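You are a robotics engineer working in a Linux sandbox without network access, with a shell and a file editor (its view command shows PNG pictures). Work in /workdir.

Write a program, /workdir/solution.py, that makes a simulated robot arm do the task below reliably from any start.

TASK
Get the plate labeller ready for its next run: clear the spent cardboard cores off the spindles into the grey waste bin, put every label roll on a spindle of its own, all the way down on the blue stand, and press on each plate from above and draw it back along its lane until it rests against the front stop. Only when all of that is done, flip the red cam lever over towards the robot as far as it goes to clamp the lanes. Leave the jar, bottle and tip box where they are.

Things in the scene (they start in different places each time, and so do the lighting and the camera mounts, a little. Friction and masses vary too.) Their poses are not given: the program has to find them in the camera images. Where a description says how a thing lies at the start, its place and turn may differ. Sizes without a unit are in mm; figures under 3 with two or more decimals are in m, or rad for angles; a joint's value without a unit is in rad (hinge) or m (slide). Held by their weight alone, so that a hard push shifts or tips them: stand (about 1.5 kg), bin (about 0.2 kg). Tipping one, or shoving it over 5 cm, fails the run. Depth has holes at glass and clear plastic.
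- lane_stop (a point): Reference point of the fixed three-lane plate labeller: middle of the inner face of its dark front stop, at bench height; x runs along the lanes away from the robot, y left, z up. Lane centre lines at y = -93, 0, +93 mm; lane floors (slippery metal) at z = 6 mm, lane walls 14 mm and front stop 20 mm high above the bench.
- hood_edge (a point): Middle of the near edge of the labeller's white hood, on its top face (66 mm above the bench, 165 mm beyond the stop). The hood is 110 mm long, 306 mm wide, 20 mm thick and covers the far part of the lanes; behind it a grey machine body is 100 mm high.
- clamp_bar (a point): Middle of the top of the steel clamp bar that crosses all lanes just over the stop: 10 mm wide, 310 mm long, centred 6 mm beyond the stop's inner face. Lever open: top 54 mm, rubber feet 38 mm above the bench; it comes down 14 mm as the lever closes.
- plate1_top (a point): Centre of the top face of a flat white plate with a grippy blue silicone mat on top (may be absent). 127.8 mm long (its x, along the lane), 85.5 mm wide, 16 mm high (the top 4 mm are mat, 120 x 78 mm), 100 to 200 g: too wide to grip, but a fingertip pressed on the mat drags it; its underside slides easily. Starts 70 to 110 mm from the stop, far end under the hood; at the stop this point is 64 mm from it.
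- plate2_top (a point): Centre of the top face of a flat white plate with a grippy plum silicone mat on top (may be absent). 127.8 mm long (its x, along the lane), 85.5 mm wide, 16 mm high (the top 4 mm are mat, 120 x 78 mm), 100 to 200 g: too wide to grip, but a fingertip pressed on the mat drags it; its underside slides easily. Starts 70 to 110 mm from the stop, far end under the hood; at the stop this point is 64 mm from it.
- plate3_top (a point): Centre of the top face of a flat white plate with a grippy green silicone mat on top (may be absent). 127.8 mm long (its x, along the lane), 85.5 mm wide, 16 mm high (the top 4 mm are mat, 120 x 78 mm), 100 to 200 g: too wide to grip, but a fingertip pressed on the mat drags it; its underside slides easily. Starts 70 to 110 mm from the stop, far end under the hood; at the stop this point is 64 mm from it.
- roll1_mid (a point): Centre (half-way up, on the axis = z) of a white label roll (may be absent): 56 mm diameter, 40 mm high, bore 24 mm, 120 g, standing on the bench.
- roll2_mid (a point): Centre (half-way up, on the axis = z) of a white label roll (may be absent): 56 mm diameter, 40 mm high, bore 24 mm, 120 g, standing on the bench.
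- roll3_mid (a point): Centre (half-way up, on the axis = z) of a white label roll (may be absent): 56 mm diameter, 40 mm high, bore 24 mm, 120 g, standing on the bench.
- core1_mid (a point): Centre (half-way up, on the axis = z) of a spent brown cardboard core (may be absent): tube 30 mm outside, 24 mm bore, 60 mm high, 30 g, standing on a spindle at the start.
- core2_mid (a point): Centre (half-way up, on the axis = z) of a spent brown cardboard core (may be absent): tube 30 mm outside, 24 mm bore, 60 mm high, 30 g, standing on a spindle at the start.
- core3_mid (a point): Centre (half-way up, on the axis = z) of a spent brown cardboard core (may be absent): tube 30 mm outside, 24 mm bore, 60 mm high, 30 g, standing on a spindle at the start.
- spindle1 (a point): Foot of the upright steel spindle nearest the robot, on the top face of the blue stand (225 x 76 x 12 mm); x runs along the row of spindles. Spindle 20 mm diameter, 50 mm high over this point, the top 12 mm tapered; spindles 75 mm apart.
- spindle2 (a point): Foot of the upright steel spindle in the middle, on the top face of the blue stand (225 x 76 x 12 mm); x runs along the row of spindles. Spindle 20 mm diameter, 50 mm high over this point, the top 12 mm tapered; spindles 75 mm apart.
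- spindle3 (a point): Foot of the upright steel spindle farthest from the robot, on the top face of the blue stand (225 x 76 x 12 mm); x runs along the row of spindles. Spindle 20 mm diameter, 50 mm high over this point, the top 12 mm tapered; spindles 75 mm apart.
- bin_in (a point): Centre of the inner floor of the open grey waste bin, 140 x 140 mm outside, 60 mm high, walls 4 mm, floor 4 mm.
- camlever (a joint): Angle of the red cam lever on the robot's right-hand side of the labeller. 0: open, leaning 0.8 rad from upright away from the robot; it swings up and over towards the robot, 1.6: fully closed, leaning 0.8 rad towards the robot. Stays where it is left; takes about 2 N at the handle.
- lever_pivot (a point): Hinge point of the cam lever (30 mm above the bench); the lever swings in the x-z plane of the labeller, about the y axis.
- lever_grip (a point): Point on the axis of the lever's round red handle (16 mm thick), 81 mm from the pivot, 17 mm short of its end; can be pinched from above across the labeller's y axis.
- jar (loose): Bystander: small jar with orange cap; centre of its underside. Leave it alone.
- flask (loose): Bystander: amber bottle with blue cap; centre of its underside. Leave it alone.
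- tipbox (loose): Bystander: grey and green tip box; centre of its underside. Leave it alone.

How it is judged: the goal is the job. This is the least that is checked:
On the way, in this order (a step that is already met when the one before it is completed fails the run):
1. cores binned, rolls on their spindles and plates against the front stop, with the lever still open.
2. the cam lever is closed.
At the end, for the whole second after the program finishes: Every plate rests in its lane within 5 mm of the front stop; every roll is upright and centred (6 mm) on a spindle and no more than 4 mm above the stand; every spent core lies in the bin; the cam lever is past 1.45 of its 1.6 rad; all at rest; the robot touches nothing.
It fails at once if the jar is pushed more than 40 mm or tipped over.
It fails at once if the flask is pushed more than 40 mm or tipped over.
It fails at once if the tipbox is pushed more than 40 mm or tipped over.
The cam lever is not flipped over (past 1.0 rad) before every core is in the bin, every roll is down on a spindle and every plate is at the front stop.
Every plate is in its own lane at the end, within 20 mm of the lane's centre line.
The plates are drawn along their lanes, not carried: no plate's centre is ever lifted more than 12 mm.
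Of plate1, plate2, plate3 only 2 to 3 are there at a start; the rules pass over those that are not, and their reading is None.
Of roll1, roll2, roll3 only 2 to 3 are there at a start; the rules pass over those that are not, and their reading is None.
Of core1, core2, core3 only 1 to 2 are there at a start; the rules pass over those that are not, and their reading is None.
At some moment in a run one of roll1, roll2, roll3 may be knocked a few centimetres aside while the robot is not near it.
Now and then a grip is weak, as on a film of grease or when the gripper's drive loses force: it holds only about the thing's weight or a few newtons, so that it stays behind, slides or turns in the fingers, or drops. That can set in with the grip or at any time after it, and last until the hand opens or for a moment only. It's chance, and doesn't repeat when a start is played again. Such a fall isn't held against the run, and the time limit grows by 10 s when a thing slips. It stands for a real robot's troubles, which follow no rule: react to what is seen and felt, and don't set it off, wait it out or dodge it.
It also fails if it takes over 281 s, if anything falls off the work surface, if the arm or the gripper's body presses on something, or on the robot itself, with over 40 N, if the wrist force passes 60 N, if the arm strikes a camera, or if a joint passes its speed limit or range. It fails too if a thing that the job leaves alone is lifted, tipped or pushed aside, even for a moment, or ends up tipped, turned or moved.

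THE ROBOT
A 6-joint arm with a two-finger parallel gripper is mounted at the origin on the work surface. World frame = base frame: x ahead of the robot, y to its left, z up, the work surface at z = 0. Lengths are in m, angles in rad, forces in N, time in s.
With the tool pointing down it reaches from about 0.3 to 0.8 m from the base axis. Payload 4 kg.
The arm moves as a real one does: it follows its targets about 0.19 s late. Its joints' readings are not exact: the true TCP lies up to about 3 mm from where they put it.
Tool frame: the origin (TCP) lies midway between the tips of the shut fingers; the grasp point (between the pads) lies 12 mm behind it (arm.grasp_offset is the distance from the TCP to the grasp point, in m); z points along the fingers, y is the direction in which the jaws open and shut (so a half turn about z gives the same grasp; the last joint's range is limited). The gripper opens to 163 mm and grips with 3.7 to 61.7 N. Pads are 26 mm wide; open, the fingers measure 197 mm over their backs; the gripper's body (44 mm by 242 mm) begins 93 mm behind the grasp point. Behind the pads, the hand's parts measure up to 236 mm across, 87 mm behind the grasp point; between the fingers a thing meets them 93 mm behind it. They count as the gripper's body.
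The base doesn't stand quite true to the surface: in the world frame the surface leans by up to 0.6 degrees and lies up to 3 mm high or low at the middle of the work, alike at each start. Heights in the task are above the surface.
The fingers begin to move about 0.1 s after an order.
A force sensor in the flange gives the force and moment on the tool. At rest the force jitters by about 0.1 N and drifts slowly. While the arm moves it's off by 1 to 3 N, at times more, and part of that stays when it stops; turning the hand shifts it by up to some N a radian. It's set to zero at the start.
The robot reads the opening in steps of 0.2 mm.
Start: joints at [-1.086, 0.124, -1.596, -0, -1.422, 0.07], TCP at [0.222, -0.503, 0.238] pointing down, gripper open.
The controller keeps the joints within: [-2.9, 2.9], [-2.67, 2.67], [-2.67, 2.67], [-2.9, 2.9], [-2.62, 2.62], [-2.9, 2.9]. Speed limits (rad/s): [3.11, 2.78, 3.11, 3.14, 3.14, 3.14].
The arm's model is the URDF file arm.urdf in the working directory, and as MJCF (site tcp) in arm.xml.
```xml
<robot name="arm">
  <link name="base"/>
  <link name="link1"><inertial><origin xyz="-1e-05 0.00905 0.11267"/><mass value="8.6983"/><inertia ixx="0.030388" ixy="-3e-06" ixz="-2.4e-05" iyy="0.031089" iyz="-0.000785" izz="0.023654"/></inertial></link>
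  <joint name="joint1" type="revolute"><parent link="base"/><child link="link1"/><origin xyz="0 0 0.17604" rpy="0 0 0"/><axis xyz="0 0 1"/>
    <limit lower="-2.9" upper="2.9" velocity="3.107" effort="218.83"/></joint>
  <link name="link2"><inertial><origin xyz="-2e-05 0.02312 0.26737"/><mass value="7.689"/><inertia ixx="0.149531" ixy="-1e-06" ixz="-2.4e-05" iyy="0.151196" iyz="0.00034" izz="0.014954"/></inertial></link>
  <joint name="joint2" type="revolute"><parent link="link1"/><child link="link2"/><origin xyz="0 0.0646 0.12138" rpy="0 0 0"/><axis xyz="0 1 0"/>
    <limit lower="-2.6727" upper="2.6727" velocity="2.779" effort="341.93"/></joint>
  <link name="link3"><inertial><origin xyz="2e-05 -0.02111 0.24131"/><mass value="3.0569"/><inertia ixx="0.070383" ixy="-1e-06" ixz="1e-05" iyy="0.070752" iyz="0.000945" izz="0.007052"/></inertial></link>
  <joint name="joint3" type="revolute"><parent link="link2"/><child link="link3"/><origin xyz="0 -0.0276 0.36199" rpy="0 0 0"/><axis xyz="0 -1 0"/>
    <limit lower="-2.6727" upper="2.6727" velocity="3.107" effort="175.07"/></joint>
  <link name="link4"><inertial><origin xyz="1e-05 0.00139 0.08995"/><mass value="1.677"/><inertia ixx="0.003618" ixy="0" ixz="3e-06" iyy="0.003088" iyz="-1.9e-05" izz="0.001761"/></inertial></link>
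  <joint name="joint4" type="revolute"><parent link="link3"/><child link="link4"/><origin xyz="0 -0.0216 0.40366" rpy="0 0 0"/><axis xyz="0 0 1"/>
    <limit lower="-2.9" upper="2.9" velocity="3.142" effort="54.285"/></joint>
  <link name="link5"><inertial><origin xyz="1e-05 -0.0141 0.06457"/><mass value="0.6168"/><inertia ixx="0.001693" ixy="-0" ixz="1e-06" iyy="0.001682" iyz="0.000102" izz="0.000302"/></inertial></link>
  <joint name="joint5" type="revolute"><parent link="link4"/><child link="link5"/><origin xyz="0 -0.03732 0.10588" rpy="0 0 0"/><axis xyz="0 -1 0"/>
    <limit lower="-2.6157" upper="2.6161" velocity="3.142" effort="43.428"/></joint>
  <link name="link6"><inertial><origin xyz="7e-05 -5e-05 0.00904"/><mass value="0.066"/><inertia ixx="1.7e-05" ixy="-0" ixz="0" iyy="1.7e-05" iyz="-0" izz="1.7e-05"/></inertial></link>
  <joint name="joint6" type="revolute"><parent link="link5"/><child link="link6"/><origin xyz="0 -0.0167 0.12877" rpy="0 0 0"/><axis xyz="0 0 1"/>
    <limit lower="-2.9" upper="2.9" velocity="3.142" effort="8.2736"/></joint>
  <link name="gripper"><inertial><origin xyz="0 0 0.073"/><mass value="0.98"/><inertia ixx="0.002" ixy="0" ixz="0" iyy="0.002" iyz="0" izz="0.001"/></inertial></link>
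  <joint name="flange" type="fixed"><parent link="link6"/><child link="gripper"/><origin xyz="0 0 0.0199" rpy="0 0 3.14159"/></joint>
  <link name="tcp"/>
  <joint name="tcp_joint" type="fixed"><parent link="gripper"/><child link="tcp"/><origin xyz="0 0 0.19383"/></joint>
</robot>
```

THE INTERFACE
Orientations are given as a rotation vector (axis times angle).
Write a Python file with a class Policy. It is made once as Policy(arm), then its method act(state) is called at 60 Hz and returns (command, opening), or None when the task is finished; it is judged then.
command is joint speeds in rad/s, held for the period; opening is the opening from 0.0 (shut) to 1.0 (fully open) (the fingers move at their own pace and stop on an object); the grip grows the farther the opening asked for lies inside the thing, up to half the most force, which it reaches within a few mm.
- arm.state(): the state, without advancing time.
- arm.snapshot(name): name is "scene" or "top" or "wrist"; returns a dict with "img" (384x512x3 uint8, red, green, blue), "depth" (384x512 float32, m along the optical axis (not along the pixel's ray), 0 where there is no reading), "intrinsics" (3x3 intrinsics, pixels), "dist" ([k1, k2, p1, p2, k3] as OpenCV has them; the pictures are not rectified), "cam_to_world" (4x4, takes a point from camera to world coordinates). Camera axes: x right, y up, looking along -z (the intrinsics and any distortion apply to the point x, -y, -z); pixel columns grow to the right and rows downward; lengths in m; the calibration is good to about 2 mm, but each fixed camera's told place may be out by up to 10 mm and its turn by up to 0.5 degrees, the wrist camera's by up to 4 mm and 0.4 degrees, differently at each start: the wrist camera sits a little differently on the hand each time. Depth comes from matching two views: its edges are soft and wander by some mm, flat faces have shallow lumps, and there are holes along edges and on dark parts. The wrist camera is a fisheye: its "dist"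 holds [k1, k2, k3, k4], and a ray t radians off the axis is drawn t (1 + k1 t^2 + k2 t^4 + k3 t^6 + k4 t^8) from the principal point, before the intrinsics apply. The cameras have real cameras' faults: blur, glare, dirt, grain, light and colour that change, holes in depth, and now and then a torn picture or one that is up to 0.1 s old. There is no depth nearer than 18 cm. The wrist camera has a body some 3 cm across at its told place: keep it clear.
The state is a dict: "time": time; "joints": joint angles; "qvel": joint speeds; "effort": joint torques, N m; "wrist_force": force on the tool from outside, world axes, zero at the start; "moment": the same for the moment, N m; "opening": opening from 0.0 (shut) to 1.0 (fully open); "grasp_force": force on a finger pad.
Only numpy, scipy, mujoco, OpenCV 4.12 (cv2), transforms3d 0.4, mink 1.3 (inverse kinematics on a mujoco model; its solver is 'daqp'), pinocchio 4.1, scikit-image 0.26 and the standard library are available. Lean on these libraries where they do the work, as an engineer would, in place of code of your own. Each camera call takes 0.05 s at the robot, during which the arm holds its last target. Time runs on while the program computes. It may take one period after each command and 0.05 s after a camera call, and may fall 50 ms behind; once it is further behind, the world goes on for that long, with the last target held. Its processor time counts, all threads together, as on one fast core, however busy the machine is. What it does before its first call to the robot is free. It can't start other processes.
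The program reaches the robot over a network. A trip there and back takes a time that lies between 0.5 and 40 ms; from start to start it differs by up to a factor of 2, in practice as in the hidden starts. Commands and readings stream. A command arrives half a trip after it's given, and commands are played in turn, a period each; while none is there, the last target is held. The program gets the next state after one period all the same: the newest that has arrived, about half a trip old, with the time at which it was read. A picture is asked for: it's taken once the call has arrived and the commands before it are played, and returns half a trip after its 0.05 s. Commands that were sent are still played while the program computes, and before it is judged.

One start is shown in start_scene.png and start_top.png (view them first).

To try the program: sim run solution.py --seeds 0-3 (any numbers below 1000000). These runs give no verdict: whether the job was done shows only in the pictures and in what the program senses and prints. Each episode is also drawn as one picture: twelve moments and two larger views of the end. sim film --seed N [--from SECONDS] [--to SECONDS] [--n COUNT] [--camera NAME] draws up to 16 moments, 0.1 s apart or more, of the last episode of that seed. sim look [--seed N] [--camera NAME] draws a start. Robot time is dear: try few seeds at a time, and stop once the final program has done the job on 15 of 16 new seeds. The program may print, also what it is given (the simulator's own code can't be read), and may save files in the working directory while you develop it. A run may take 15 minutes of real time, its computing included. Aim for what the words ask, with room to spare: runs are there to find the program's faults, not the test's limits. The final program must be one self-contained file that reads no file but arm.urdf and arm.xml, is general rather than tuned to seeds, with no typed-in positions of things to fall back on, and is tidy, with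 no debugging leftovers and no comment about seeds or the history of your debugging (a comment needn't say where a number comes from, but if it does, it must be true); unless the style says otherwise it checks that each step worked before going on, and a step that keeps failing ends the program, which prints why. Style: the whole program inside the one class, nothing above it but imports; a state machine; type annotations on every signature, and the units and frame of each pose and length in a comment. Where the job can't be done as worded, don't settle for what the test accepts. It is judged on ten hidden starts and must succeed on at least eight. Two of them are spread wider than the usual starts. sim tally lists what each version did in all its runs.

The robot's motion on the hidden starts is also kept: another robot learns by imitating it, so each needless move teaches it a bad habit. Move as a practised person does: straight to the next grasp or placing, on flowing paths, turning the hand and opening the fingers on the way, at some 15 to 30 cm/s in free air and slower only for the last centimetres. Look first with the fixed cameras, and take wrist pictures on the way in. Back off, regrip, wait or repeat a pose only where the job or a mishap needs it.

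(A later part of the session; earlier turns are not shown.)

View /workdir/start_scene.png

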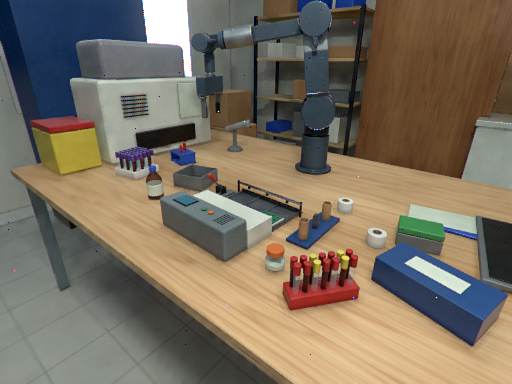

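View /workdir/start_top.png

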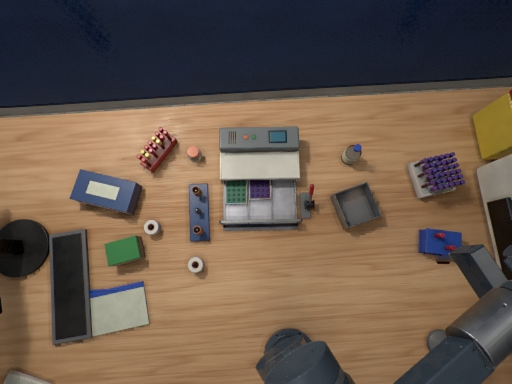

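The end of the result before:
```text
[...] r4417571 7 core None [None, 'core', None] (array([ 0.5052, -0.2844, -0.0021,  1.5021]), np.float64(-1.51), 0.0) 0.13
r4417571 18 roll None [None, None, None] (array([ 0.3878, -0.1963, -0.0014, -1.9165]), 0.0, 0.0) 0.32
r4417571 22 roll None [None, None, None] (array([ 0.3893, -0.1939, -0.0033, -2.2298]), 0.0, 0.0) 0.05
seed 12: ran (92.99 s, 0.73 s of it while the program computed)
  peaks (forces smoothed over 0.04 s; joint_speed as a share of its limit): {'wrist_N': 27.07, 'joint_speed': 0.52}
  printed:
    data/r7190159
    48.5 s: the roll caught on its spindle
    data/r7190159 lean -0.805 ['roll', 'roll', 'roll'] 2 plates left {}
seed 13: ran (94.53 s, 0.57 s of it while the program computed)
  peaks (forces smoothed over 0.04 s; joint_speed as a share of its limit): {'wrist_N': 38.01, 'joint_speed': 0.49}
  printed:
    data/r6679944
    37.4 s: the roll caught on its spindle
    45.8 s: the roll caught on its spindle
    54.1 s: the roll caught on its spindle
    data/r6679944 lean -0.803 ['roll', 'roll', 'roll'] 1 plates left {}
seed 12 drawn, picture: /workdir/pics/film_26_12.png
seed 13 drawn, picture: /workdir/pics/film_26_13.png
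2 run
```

```bash
cd /workdir; grep -h "==\|fallen\|FAILED\|'stand'\|gap" data/r6679944.txt | sed 's/drift.*//; s/play \[[^]]*\]//; s/Policy.Thing//; s/spread.*//' | cut -c1-150 | awk '$1>12'; python dev/plot.py data/r6679944.pkl 14 95; sim film --seed 13 --from 16 --to 33 --n 16
```

View /workdir/pics/a.png

View /workdir/pics/part_3_13.png

```text
12.55 == _mount_roll [None, None, None] [('roll', [0.582, 0.307]), ('roll', [0.5, 0.425])] {0.093: 0.0735, 0.0: 0.1075, -0.093: 0.0718} 0.630714892554
12.55 == _set_down [None, None, None] [('roll', [0.582, 0.307]), ('roll', [0.5, 0.425])] {0.093: 0.0735, 0.0: 0.1075, -0.093: 0.0718} 0.63071489255484
16.37 == _search [None, None, None] [('roll', [0.582, 0.307]), ('roll', [0.5, 0.425])] {0.093: 0.0735, 0.0: 0.1075, -0.093: 0.0718} 0.6307148925548417
18.38      match ['stand'] [0.4518 0.1591 0.0034 0.0307]  0.0 0.0
18.38      fallen True roll [ 0.3325 -0.3177] [ 0.3245 -0.3225 -0.0005  0.7994] lean 1.56 base 0.000
18.38 == _pick [None, None, None] [('roll', [0.582, 0.307]), ('roll', [0.5, 0.425]), ('roll', [0.325, -0.322])] {0.093: 0.0735, 0.0: 0.1075, -0.093: 0
18.38      fallen True roll [ 0.3245 -0.3225] [ 0.3247 -0.3224 -0.0005  0.7904] lean 1.56 base 0.000
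18.88      fallen True roll [ 0.3247 -0.3224] [ 0.3249 -0.3224 -0.0005  0.8146] lean 1.56 base 0.000
19.22      fallen True roll [ 0.3249 -0.3224] [ 0.3249 -0.3227 -0.0007  0.803 ] lean 1.57 base 0.000
20.60 == _set_down [None, None, None] [('roll', [0.582, 0.307]), ('roll', [0.5, 0.425])] {0.093: 0.0735, 0.0: 0.1075, -0.093: 0.0718} 0.63071489255484
23.92 == _search [None, None, None] [('roll', [0.582, 0.307]), ('roll', [0.5, 0.425])] {0.093: 0.0735, 0.0: 0.1075, -0.093: 0.0718} 0.6307148925548417
26.05      match ['stand'] [ 0.449   0.162   0.003  -0.0493]  0.0 0.0
26.05      fallen True roll [ 0.3207 -0.325 ] [ 0.3161 -0.3287 -0.0007  2.4895] lean 0.00 base 0.000
26.05 == _pick [None, None, None] [('roll', [0.582, 0.307]), ('roll', [0.5, 0.425]), ('roll', [0.316, -0.329])] {0.093: 0.0735, 0.0: 0.1075, -0.093: 0
28.82 == _mount_roll [None, None, None] [('roll', [0.582, 0.307]), ('roll', [0.5, 0.425])] {0.093: 0.0735, 0.0: 0.1075, -0.093: 0.0718} 0.630714892554
30.82      match ['stand'] [ 0.4853  0.1936  0.0034 -0.0109]  0.85 0.85
33.16      match ['stand'] [ 0.4838  0.1959  0.0037 -0.0118]  0.77 0.78
33.16 == _pick ['roll', None, None] [('roll', [0.58, 0.307]), ('roll', [0.498, 0.425])] {0.093: 0.0735, 0.0: 0.1075, -0.093: 0.0718} 0.630714892554841
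36.08 == _mount_roll ['roll', None, None] [('roll', [0.498, 0.425])] {0.093: 0.0735, 0.0: 0.1075, -0.093: 0.0718} 0.6307148925548417
37.39 FAILED the roll caught on its spindle
37.79 == _set_down ['roll', None, None] [('roll', [0.498, 0.425])] {0.093: 0.0735, 0.0: 0.1075, -0.093: 0.0718} 0.6307148925548417
41.06 == _search ['roll', None, None] [('roll', [0.498, 0.425])] {0.093: 0.0735, 0.0: 0.1075, -0.093: 0.0718} 0.6307148925548417
42.12      match ['stand'] [ 0.4832  0.1976  0.0045 -0.0119]  0.7 0.71
42.12      fallen True roll [0.3951 0.3264] [ 0.3902  0.3213  0.0039 -1.7719] lean 0.00 base 0.000
42.12 == _pick ['roll', None, None] [('roll', [0.498, 0.425]), ('roll', [0.39, 0.321])] {0.093: 0.0735, 0.0: 0.1075, -0.093: 0.0718} 0.630714892554841
44.32 == _mount_roll ['roll', None, None] [('roll', [0.498, 0.425])] {0.093: 0.0735, 0.0: 0.1075, -0.093: 0.0718} 0.6307148925548417
44.85      match ['stand'] [ 0.483   0.1975  0.0042 -0.0078]  0.67 0.67
45.82 FAILED the roll caught on its spindle
46.22 == _set_down ['roll', None, None] [('roll', [0.498, 0.425])] {0.093: 0.0735, 0.0: 0.1075, -0.093: 0.0718} 0.6307148925548417
49.27 == _search ['roll', None, None] [('roll', [0.498, 0.425])] {0.093: 0.0735, 0.0: 0.1075, -0.093: 0.0718} 0.6307148925548417
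50.32      match ['stand'] [ 0.4831  0.1973  0.0045 -0.011 ]  0.69 0.69
50.32      fallen True roll [0.4007 0.321 ] [ 0.395   0.3166  0.0038 -1.9456] lean 0.00 base 0.000
50.32 == _pick ['roll', None, None] [('roll', [0.498, 0.425]), ('roll', [0.395, 0.317])] {0.093: 0.0735, 0.0: 0.1075, -0.093: 0.0718} 0.63071489255484
52.58 == _mount_roll ['roll', None, None] [('roll', [0.498, 0.425])] {0.093: 0.0735, 0.0: 0.1075, -0.093: 0.0718} 0.6307148925548417
53.10      match ['stand'] [ 0.4829  0.1974  0.0042 -0.0172]  0.66 0.67
54.07 FAILED the roll caught on its spindle
54.47 == _set_down ['roll', None, None] [('roll', [0.498, 0.425])] {0.093: 0.0735, 0.0: 0.1075, -0.093: 0.0718} 0.6307148925548417
57.53 == _search ['roll', None, None] [('roll', [0.498, 0.425])] {0.093: 0.0735, 0.0: 0.1075, -0.093: 0.0718} 0.6307148925548417
58.58      match ['stand'] [ 0.4828  0.1989  0.0045 -0.007 ]  0.69 0.69
58.58      fallen True roll [0.3998 0.3176] [0.3946 0.3162 0.0039 2.2292] lean 0.00 base 0.000
58.58 == _pick ['roll', None, None] [('roll', [0.498, 0.425]), ('roll', [0.395, 0.316])] {0.093: 0.0735, 0.0: 0.1075, -0.093: 0.0718} 0.63071489255484
60.84 == _mount_roll ['roll', None, None] [('roll', [0.498, 0.425])] {0.093: 0.0735, 0.0: 0.1075, -0.093: 0.0718} 0.6307148925548417
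61.36      match ['stand'] [ 0.4829  0.1988  0.0042 -0.006 ]  0.67 0.67
63.69      match ['stand'] [ 0.4836  0.2023  0.0035 -0.0119]  0.58 0.58
63.69 == _pick ['roll', 'roll', None] [('roll', [0.498, 0.425])] {0.093: 0.0735, 0.0: 0.1075, -0.093: 0.0718} 0.6307148925548417
66.66 == _mount_roll ['roll', 'roll', None] [] {0.093: 0.0735, 0.0: 0.1075, -0.093: 0.0718} 0.6307148925548417
67.46      match ['stand'] [ 0.4835  0.2041  0.0038 -0.0074]  0.37 0.37
69.78      match ['stand'] [ 0.4847  0.2029  0.003  -0.0134]  0.34 0.34
69.78 == _draw_plate ['roll', 'roll', 'roll'] [] {0.093: 0.0735, 0.0: 0.1075, -0.093: 0.0718} 0.6307148925548417
71.77      gap 0.093 0.07250000000000006
71.77      gap 0.0 None
71.77      gap -0.093 None
75.00      gap 0.093 0.0005000000000000074
75.00      gap 0.0 None
75.00      gap -0.093 None
75.00 == _draw_plate ['roll', 'roll', 'roll'] [] {0.0: 0.1075, -0.093: 0.0718} 0.6307148925548417
83.42      gap 0.0 -0.0002499999999999933
83.42      gap -0.093 None
83.42 == _draw_plate ['roll', 'roll', 'roll'] [] {-0.093: 0.0718} 0.6307148925548417
87.22      gap -0.093 0.0007500000000000076
87.22 == _close_lever ['roll', 'roll', 'roll'] [] {} 0.6307148925548417
picture: /workdir/pics/part_3_13.png
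```

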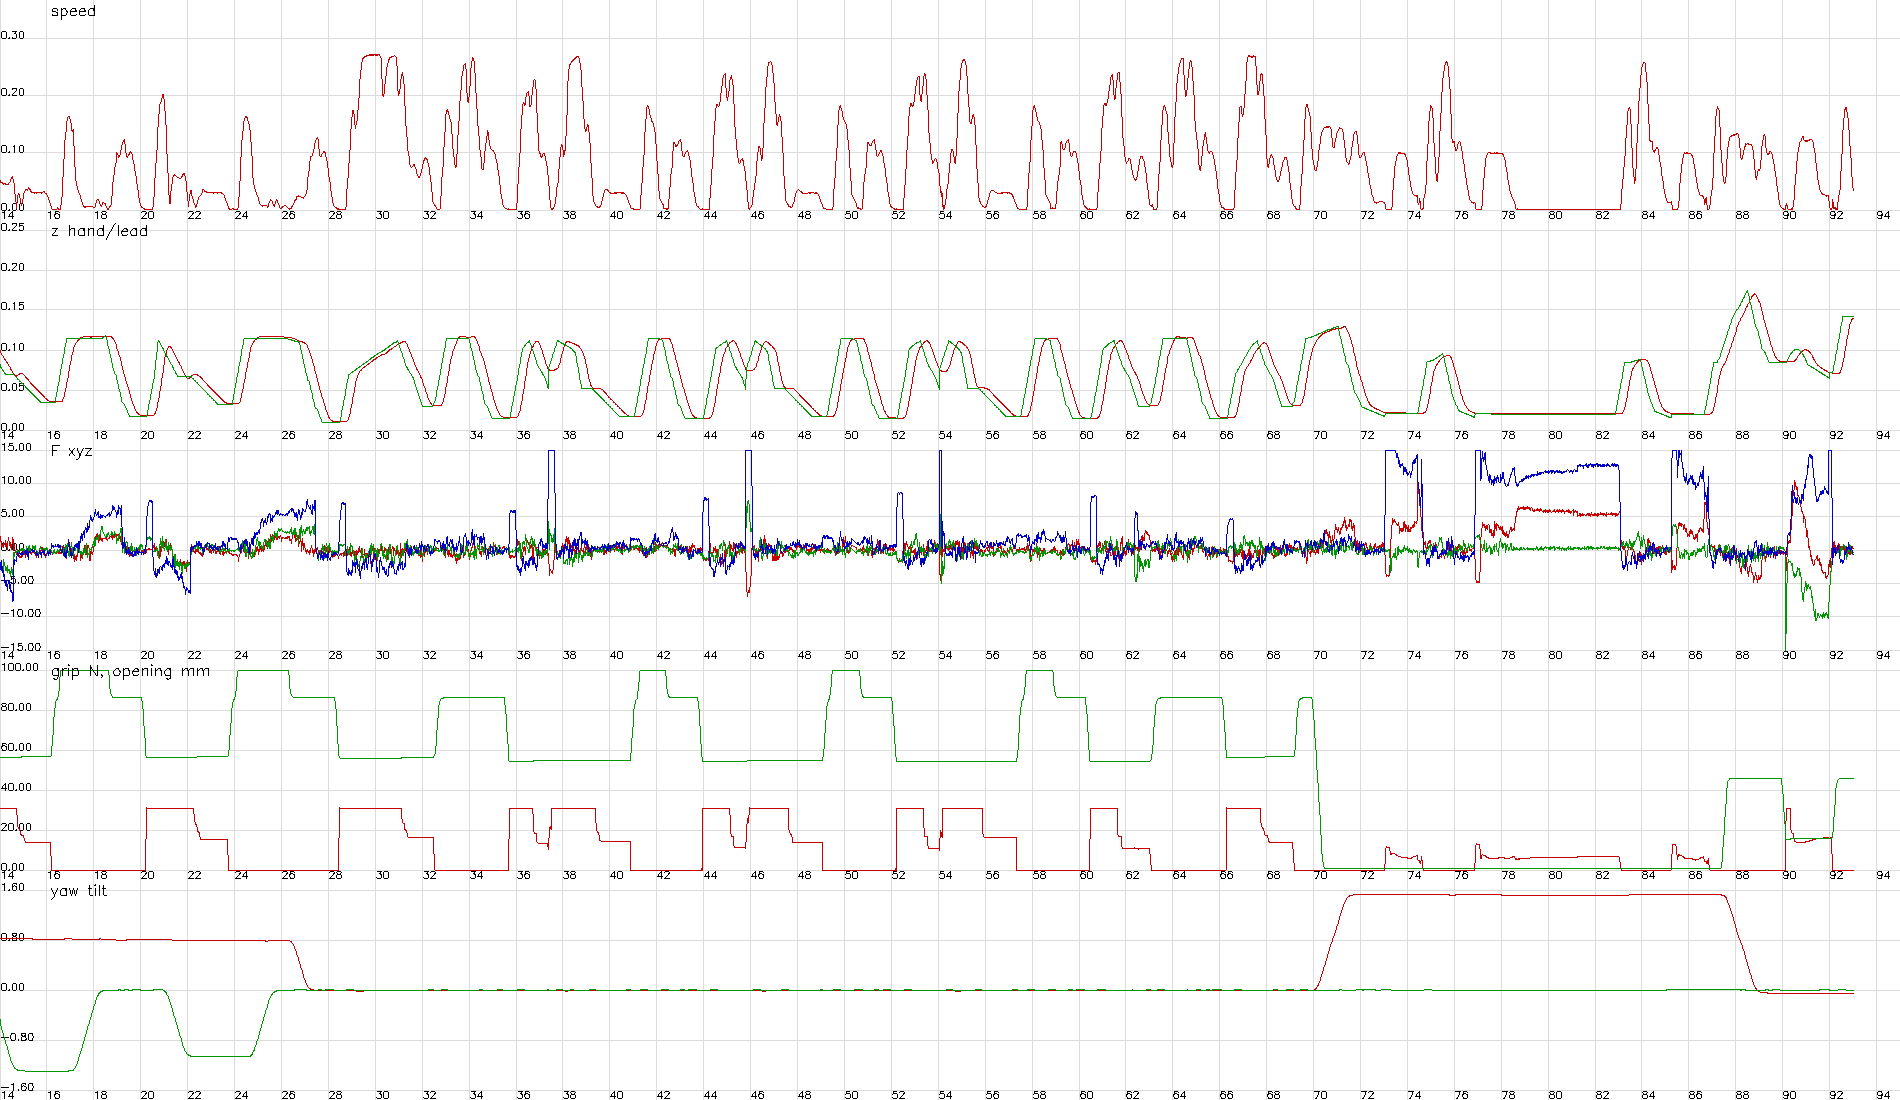

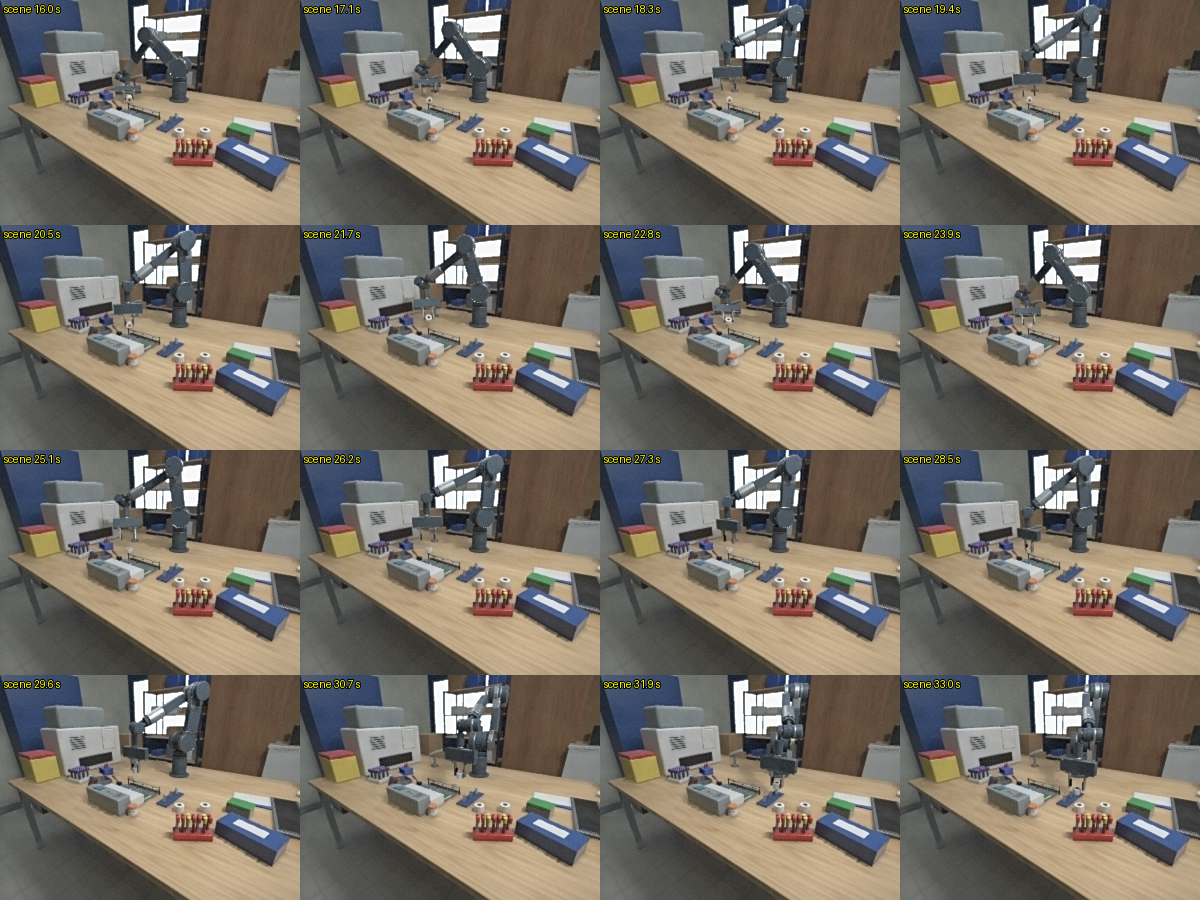

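```bash
cd /workdir; cat > dev/a.py <<'E'
from off import *
import glob
n=0
for f in glob.glob('old/*.pkl')+glob.glob('data/r*.pkl'):
    d=load(f); S=[s for s in d['shots'] if s['cam']=='wrist']
    xy=np.array([s['pose'][:2,3] for s in S]); z=np.array([s['bench']@[*p,1] for s,p in zip(S,xy)]); A=np.c_[xy,np.ones(len(z))]
    k=np.ones(len(z),bool)
    for _ in range(3): c=np.linalg.lstsq(A[k],z[k],rcond=None)[0]; r=z-A@c; k=abs(r)<0.002
    n+=len(z); print(f,len(z),c,'sd %.2f'%(r[k].std()*1e3),[(S[i]['tag'],round(r[i]*1e3,1),round(S[i]['drift'][2]*25,2)) for i in np.flatnonzero(~k)])
tiles=[]
starts=[(load(f'data/s{i}.pkl'),None) for i in range(8)]+[(None,load(f)) for f in glob.glob('old/*.pkl')+glob.glob('data/r*.pkl')]
for a,b in starts:
    p=Policy(Arm()); sh=shoot(p,a['top'],'top',a['state']) if a else replay(p,b['shots'][1]); print(p._read_scene(sh),end=' ')
    p.stand.place[2]=0
    out=[]
    for t in list(p.loose):
        p.loose.remove(t); t.place[2]=0; t.place[3]=p.stand.place[3]; f=p._fit_hand(p._at(t,0,0,0.01),0.056,p.ANY_TURNS); out.append((round(f.turn,2),round(f.gap,3),round(float(f.room),3))); p.loose.append(t)
    p.labeller.place[2]=0
    print(out,[round(p._fit_hand(p._at(p.stand,x,0,0.022),0.056,p.SLIGHT_TURNS).turn,2) for x in p.SPINDLES],[round(p._fit_hand(p._at(p.labeller,0.145,l,0.022),0,np.array([0,-.15,.15,1.57]),0.115).turn,2) for l in p.LANES],round(p.lean,2))
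    tiles.append(hcol(p._scenery()[::-1,::-1],0,0.14))
cv2.imwrite('pics/a.png',cv2.resize(np.vstack([np.hstack(tiles[i:i+4]) for i in (0,4,8)]),None,fx=1.7,fy=1.7,interpolation=0))
E
python dev/a.py
```

View /workdir/pics/a.png

```bash
cd /workdir; wc solution.py; sed -n 1,175p solution.py
```

```text
old/r4417571.pkl 37 [ 0.0058  0.0061 -0.0035] sd 0.22 []
old/r4254423.pkl 50 [ 0.0057  0.0061 -0.0044] sd 0.20 []
old/r3603686.pkl 58 [ 0.0059  0.0064 -0.002 ] sd 0.28 []
old/r3602256.pkl 67 [ 0.0062  0.0064 -0.0005] sd 0.25 []
data/r7190159.pkl 49 [ 0.0064  0.0063 -0.0024] sd 0.21 []
data/r6679944.pkl 54 [ 0.007   0.006  -0.0009] sd 0.28 []
None [(0.0, 0.086, 0.01), (0.0, 0.086, 0.01)] [0.0, 0.0, 0.0] [0.0, 0.0, 0.0] 0.78
None [(0.0, 0.086, 0.01), (0.0, 0.086, 0.01), (0.0, 0.086, 0.01)] [0.0, 0.0, 0.0] [0.0, 0.0, 0.0] 0.78
None [(0.0, 0.086, 0.01), (0.0, 0.086, 0.01), (0.0, 0.086, 0.01)] [0.0, 0.0, 0.0] [0.0, 0.0, 1.57] 0.47
None [(0.0, 0.086, 0.01), (0.0, 0.086, 0.01), (0.0, 0.086, 0.01)] [0.0, 0.0, 0.0] [0.0, 0.0, 0.0] 0.78
None [(0.0, 0.086, 0.01), (0.0, 0.086, 0.01)] [0.0, 0.0, 0.0] [0.0, 0.0, 0.0] 0.55
None [(0.0, 0.086, 0.01), (-0.47, 0.086, 0.01), (-0.47, 0.086, 0.01)] [0.0, 0.0, 0.0] [0.0, 0.0, 0.0] 0.53
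None [(0.0, 0.086, 0.01), (0.0, 0.086, 0.01)] [0.0, 0.0, 0.0] [0.0, 0.0, 0.0] 0.78
None [(0.0, 0.086, 0.01), (0.0, 0.086, 0.01), (0.0, 0.086, 0.01)] [0.0, 0.0, 0.0] [0.0, 0.0, 0.0] 0.7
None [(0.0, 0.086, 0.01), (0.94, 0.086, 0.01)] [0.0, 0.0, 0.0] [0.0, 0.0, -0.15] 0.64
None [(0.0, 0.086, 0.01), (0.0, 0.086, 0.01), (0.0, 0.086, 0.01)] [0.0, 0.0, 0.0] [0.0, 0.0, 0.0] 0.55
None [(0.0, 0.086, 0.01), (0.0, 0.086, 0.01)] [0.0, 0.0, 0.0] [0.0, 0.0, 0.0] 0.76
None [(0.0, 0.086, 0.01), (0.0, 0.086, 0.01)] [0.0, 0.0, 0.0] [0.0, 0.0, 0.0] 0.59
None [(0.0, 0.086, 0.01), (0.79, 0.086, 0.01), (-0.31, 0.086, 0.01)] [0.0, 0.0, 0.0] [0.0, 0.0, 0.0] 0.49
None [(0.0, 0.086, 0.01), (0.0, 0.086, 0.01), (0.0, 0.086, 0.01)] [0.0, 0.0, 0.0] [0.0, 0.0, 0.0] 0.63
```

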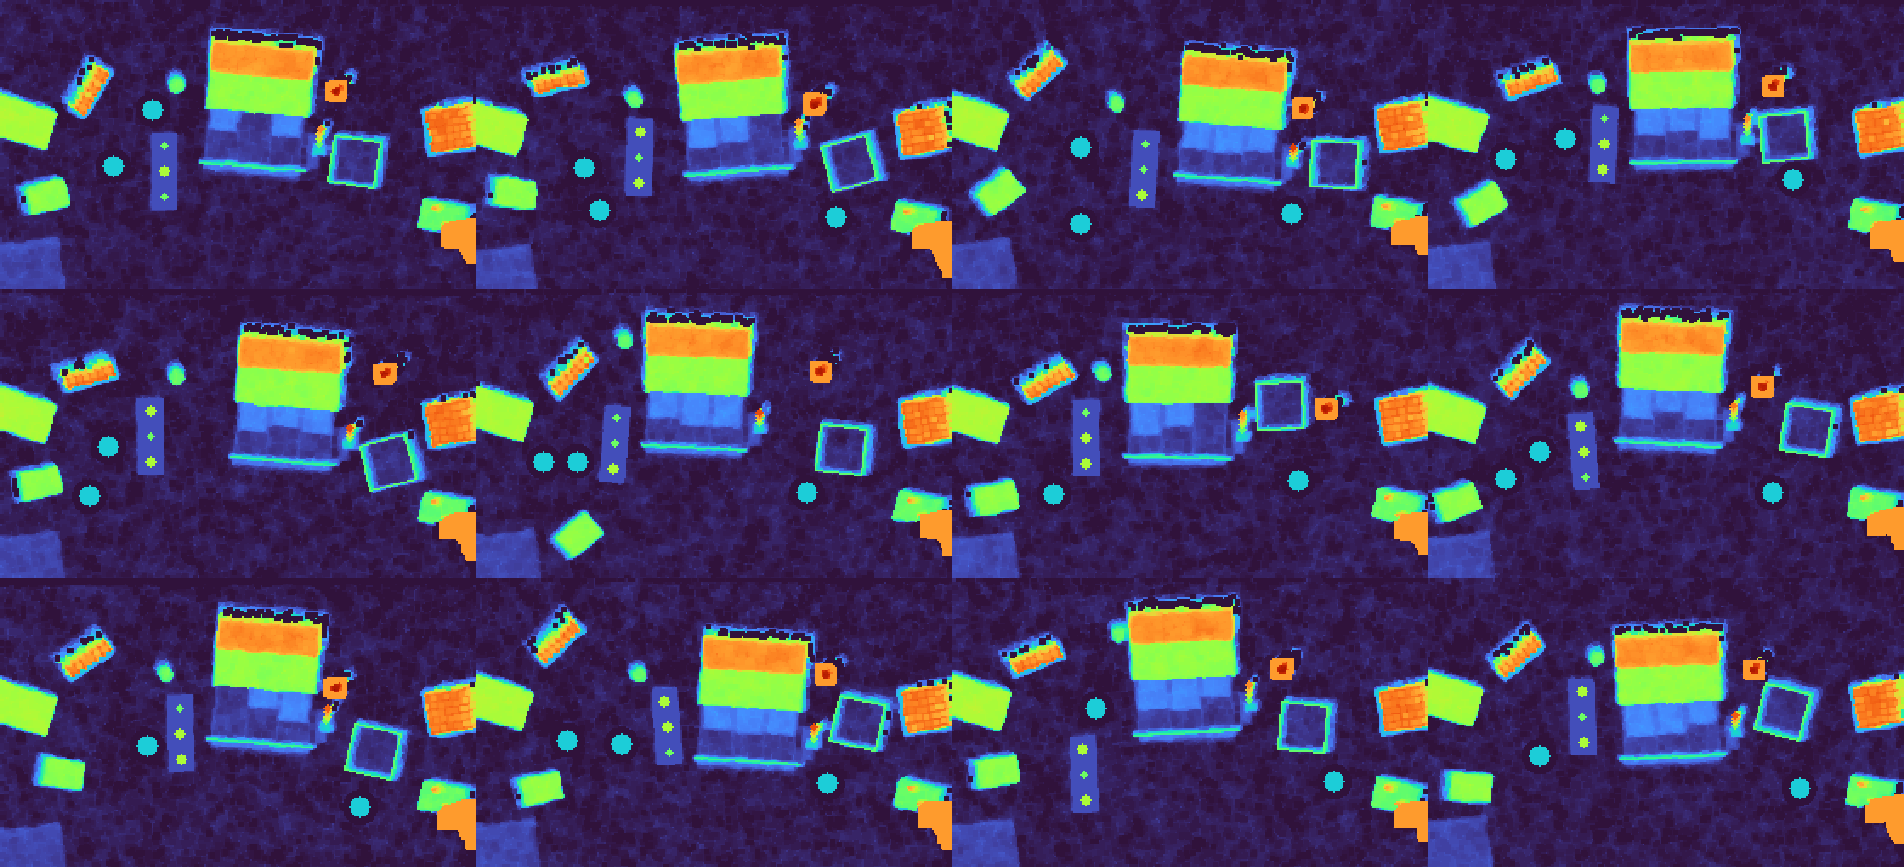

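```text
 1300  8552 72266 solution.py
from collections import Counter, deque
from dataclasses import dataclass, field
from operator import itemgetter
from typing import Any, Callable, Generator, NamedTuple, Optional

import cv2
import mink
import mujoco
import numpy as np
from scipy.ndimage import label
from scipy.optimize import least_squares, linear_sum_assignment
from scipy.signal import correlate
from scipy.spatial.distance import cdist
from scipy.spatial.transform import Rotation


class Policy:
    """Readies the plate labeller: cores to the bin, rolls on spindles, plates forward, lever over.

    A state machine: each state is a generator that yields one command per period and
    returns the name of the next state.

    Units are m, rad, s and N throughout. Frames and poses:
      world      the robot's base frame; x, y and z are in it unless said otherwise.
      height     distance above the bench, which is not quite the world's z = 0.
      hand pose  [x, y, z, yaw, tilt] of the TCP in the world. At yaw = tilt = 0 the fingers point
                 down, the jaws move along y and the camera is on the +x side; tilt is about the
                 jaw axis.
      place      [x, y, z, yaw] of a thing's own frame in the world, z being that of the bench there.
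    """

    Command = tuple[np.ndarray, float]  # joint speeds (rad/s), opening (0 to 1)
    Motion = Generator[Command, None, bool]  # returns whether it ran its course
    State = Generator[Command, None, str]  # returns the next state

    class Layer(NamedTuple):
        """A thing's outline at one height: a rounded rectangle, m, in the thing's frame."""
        height: float  # of the face, above what the thing stands on
        half_x: float
        half_y: float
        corner: float = 0.0  # corner radius
        wall: float = 1.0  # hollow beyond this distance inside the outline
        centres: tuple[float, ...] = (0.0,)  # x of each copy of the outline
        slack: float = 0.0  # extra height error allowed on thin or curved parts
        covered: bool = False  # whether higher things may stand on it

    @dataclass(eq=False)
    class Thing:
        """What is known of one thing."""
        shape: str
        place: np.ndarray  # m and rad, world
        base: float = 0.0  # m, height of its lowest point
        lean: float = 0.0  # rad by which a roll's or core's axis leans from upright towards its own x
        spread: np.ndarray = field(default_factory=np.array([0.015, 0.015, 0.01, 0.03]).copy)  # sigma of place

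    @dataclass
    class Shot:
        """One picture with its depth turned into points."""
        camera: str
        raw: dict[str, Any]
        pose: np.ndarray  # 4x4, camera (x right, y down, z forward) to world, m
        points: np.ndarray  # m, world, per pixel; NaN without depth
        height: np.ndarray  # m above the bench, per pixel
        bench: np.ndarray  # world z of the bench = bench @ (x, y, 1), m
        drift: np.ndarray  # sigma that the hand's motion adds to a place seen here, m and rad

    class Match(NamedTuple):
        """Where an outline fits a picture best."""
        place: np.ndarray  # m and rad, world
        play: np.ndarray  # by how much the place may differ and fit about as well, m and rad
        fit: float  # -1 to 1; at most `shown`
        shown: float  # share of the outline that the picture shows

    class Fit(NamedTuple):
        """A way to hold the hand among the things around it."""
        merit: float  # m, the room, with a little for a wide opening and a small turn
        turn: float  # rad about z
        gap: float  # m, opening
        room: float  # m left around the hand

    class GiveUp(Exception):
        """A step keeps failing."""

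    # Motion.
    DT = 1 / 60  # s
    FAST, NEAR, SLOW, TOUCH = 0.27, 0.16, 0.05, 0.012  # m/s: free air, up and down, last cm, contact
    TURN_RATE = 1.3  # rad/s
    BLEND = 21  # periods over which corners are rounded
    HEADROOM = 0.025  # m kept above things while travelling
    BUMP = 15.0  # N, an unforeseen contact
    SLIGHT_TURNS, ANY_TURNS = np.linspace(-0.6, 0.6, 9), np.linspace(-np.pi / 2, np.pi / 2, 21)  # rad
    PRESS = 14.0  # N on a plate's mat
    TRIES = 5

    # Gripper, m, tool frame.
    STROKE = 0.163
    GRASP_BACK = 0.012  # grasp point behind the TCP
    FINGER_THICK, FINGER_HALF_WIDTH = 0.017, 0.015
    BODY_BACK, BODY_HALF_X, BODY_HALF_Y = 0.104, 0.022, 0.121
    PAD_CORNER = 0.0115  # |x| of the pads' outer corners
    PAD_ROUNDING = 0.0008  # by which blur sets those corners back in a picture
    FIRM = 0.008  # how far inside a thing the opening is asked for
    LIGHT = 0.0003  # the same for a grip in which a blocked thing slides before the wrist force gets high

    # Things, m, each in its own frame; the labeller's is at lane_stop.
    ROLL_WIDTH, ROLL_HEIGHT = 0.056, 0.040
    CORE_WIDTH, CORE_HEIGHT = 0.030, 0.060
    STAND_TOP, SPINDLE_TOP = 0.012, 0.062
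    SPINDLES = (-0.075, 0.0, 0.075)  # x
    LANES = (0.093, 0.0, -0.093)  # y, in working order
    PLATE_LENGTH, PLATE_TOP = 0.1278, 0.022
    BAR_X, HOOD_X = 0.011, 0.165  # the lanes are open from above between these
    PIVOT_HEIGHT, LEVER_ARM, HANDLE_WIDTH = 0.030, 0.081, 0.016
    HUB_HALF, HUB_TOP = 0.012, 0.040  # half length and height of the hub around the pivot
    LEVER_LEAN = 0.8  # rad from upright: + open, - closed
    SHAPES = {
        "labeller": (Layer(0.066, 0.055, 0.153, centres=(0.220,)),
                     Layer(0.052, 0.005, 0.155, centres=(0.006,), slack=0.008)),
        "stand": (Layer(0.012, 0.1125, 0.038, covered=True),),
        "spindles": (Layer(0.055, 0.011, 0.011, 0.011, centres=SPINDLES, slack=0.018),),
        "bin": (Layer(0.052, 0.073, 0.073, wall=0.011, slack=0.015),),
        "roll": (Layer(0.040, 0.028, 0.028, 0.028, wall=0.016),),
    }
    TUBES = {"roll": (ROLL_WIDTH, ROLL_HEIGHT), "core": (CORE_WIDTH, CORE_HEIGHT)}  # outer diameter and length
    BORE = 0.024
    RIGHTING = 0.5  # rad of lean from which a roll surely falls back upright
    GRIP_BELOW = {"roll": 0.010, "core": 0.004}  # TCP below the middle of the thing
    SURE = 0.6  # least fit of an outline, as a share of what is shown of it

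    # Height map of the work area, m, world.
    MAP_ORIGIN, MAP_CELL, MAP_SIZE = np.array([0.15, -0.70]), 0.005, (170, 280)

    def __init__(self, arm: Any) -> None:
        self.arm = arm
        model = mujoco.MjModel.from_xml_path("arm.xml")
        self.target = mink.Configuration(model)  # joint targets sent so far
        self.actual = mink.Configuration(model)  # joints as read
        self.task = mink.FrameTask("tcp", "site", position_cost=1.0, orientation_cost=1.0)
        self.limits = [mink.ConfigurationLimit(model, min_distance_from_limits=0.05),
                       mink.VelocityLimit(model, {f"joint{i + 1}": 2.2 for i in range(6)})]
        window = np.bartlett(self.BLEND + 2)[1:-1]
        self.blend = window / window.sum()

        self.now: dict[str, Any] = {}
        self.hand = np.zeros(5)  # hand pose as read
        self.lead = np.zeros(5)  # hand pose that runs along straight legs; the target is its moving average
        self.home = np.zeros(5)  # hand pose at the start, clear of the top camera's view
        self.leads: deque[np.ndarray] = deque(maxlen=self.BLEND)
        self.hands: deque[np.ndarray] = deque(maxlen=4)
        self.forces: deque[np.ndarray] = deque(maxlen=15)  # N, world
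        self.rest_force = np.zeros(3)  # N, world, wrist reading without contact
        self.gap = self.STROKE  # m, opening asked for
        self.eased = False  # whether the grip is kept light
        self.held: Optional[Policy.Thing] = None
        self.grips: deque[float] = deque(maxlen=4)  # N, the latest pad forces
        self.hang = 0.0  # m that the held thing reaches below the TCP

        self.rays: dict[str, np.ndarray] = {}
        self.templates: dict[tuple[Policy.Layer, float], np.ndarray] = {}
        self.mount_fixes: list[np.ndarray] = []  # m, tool frame, true minus told wrist camera place
        self.slopes: list[np.ndarray] = []  # the bench's dz/dx and dz/dy in each picture
        self.top_fix = np.zeros(2)  # m, world x and y, true minus told for what the top camera sees
        self.top_fixed = False
        self.relief = np.zeros(self.MAP_SIZE, np.float32)  # m, heights of all but the rolls and cores

        self.labeller = self.stand = self.bin = self.lever = None
        self.spindles: list[Optional[str]] = []  # what each spindle holds
        self.loose: list[Policy.Thing] = []  # rolls and cores neither on a spindle nor in the bin
        self.plates: dict[float, float] = {}  # lane y -> gap to the stop, m, of plates still to draw
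        self.mat_fix: Optional[float] = None  # m, felt minus seen z of the mats
        self.lean = 0.0  # rad, the lever's
        self.binned = 0
        self.missing: Optional[str] = None  # "roll" or "core" that has been lost
        self.failures: Counter[str] = Counter()
        self.machine = self._run()
```

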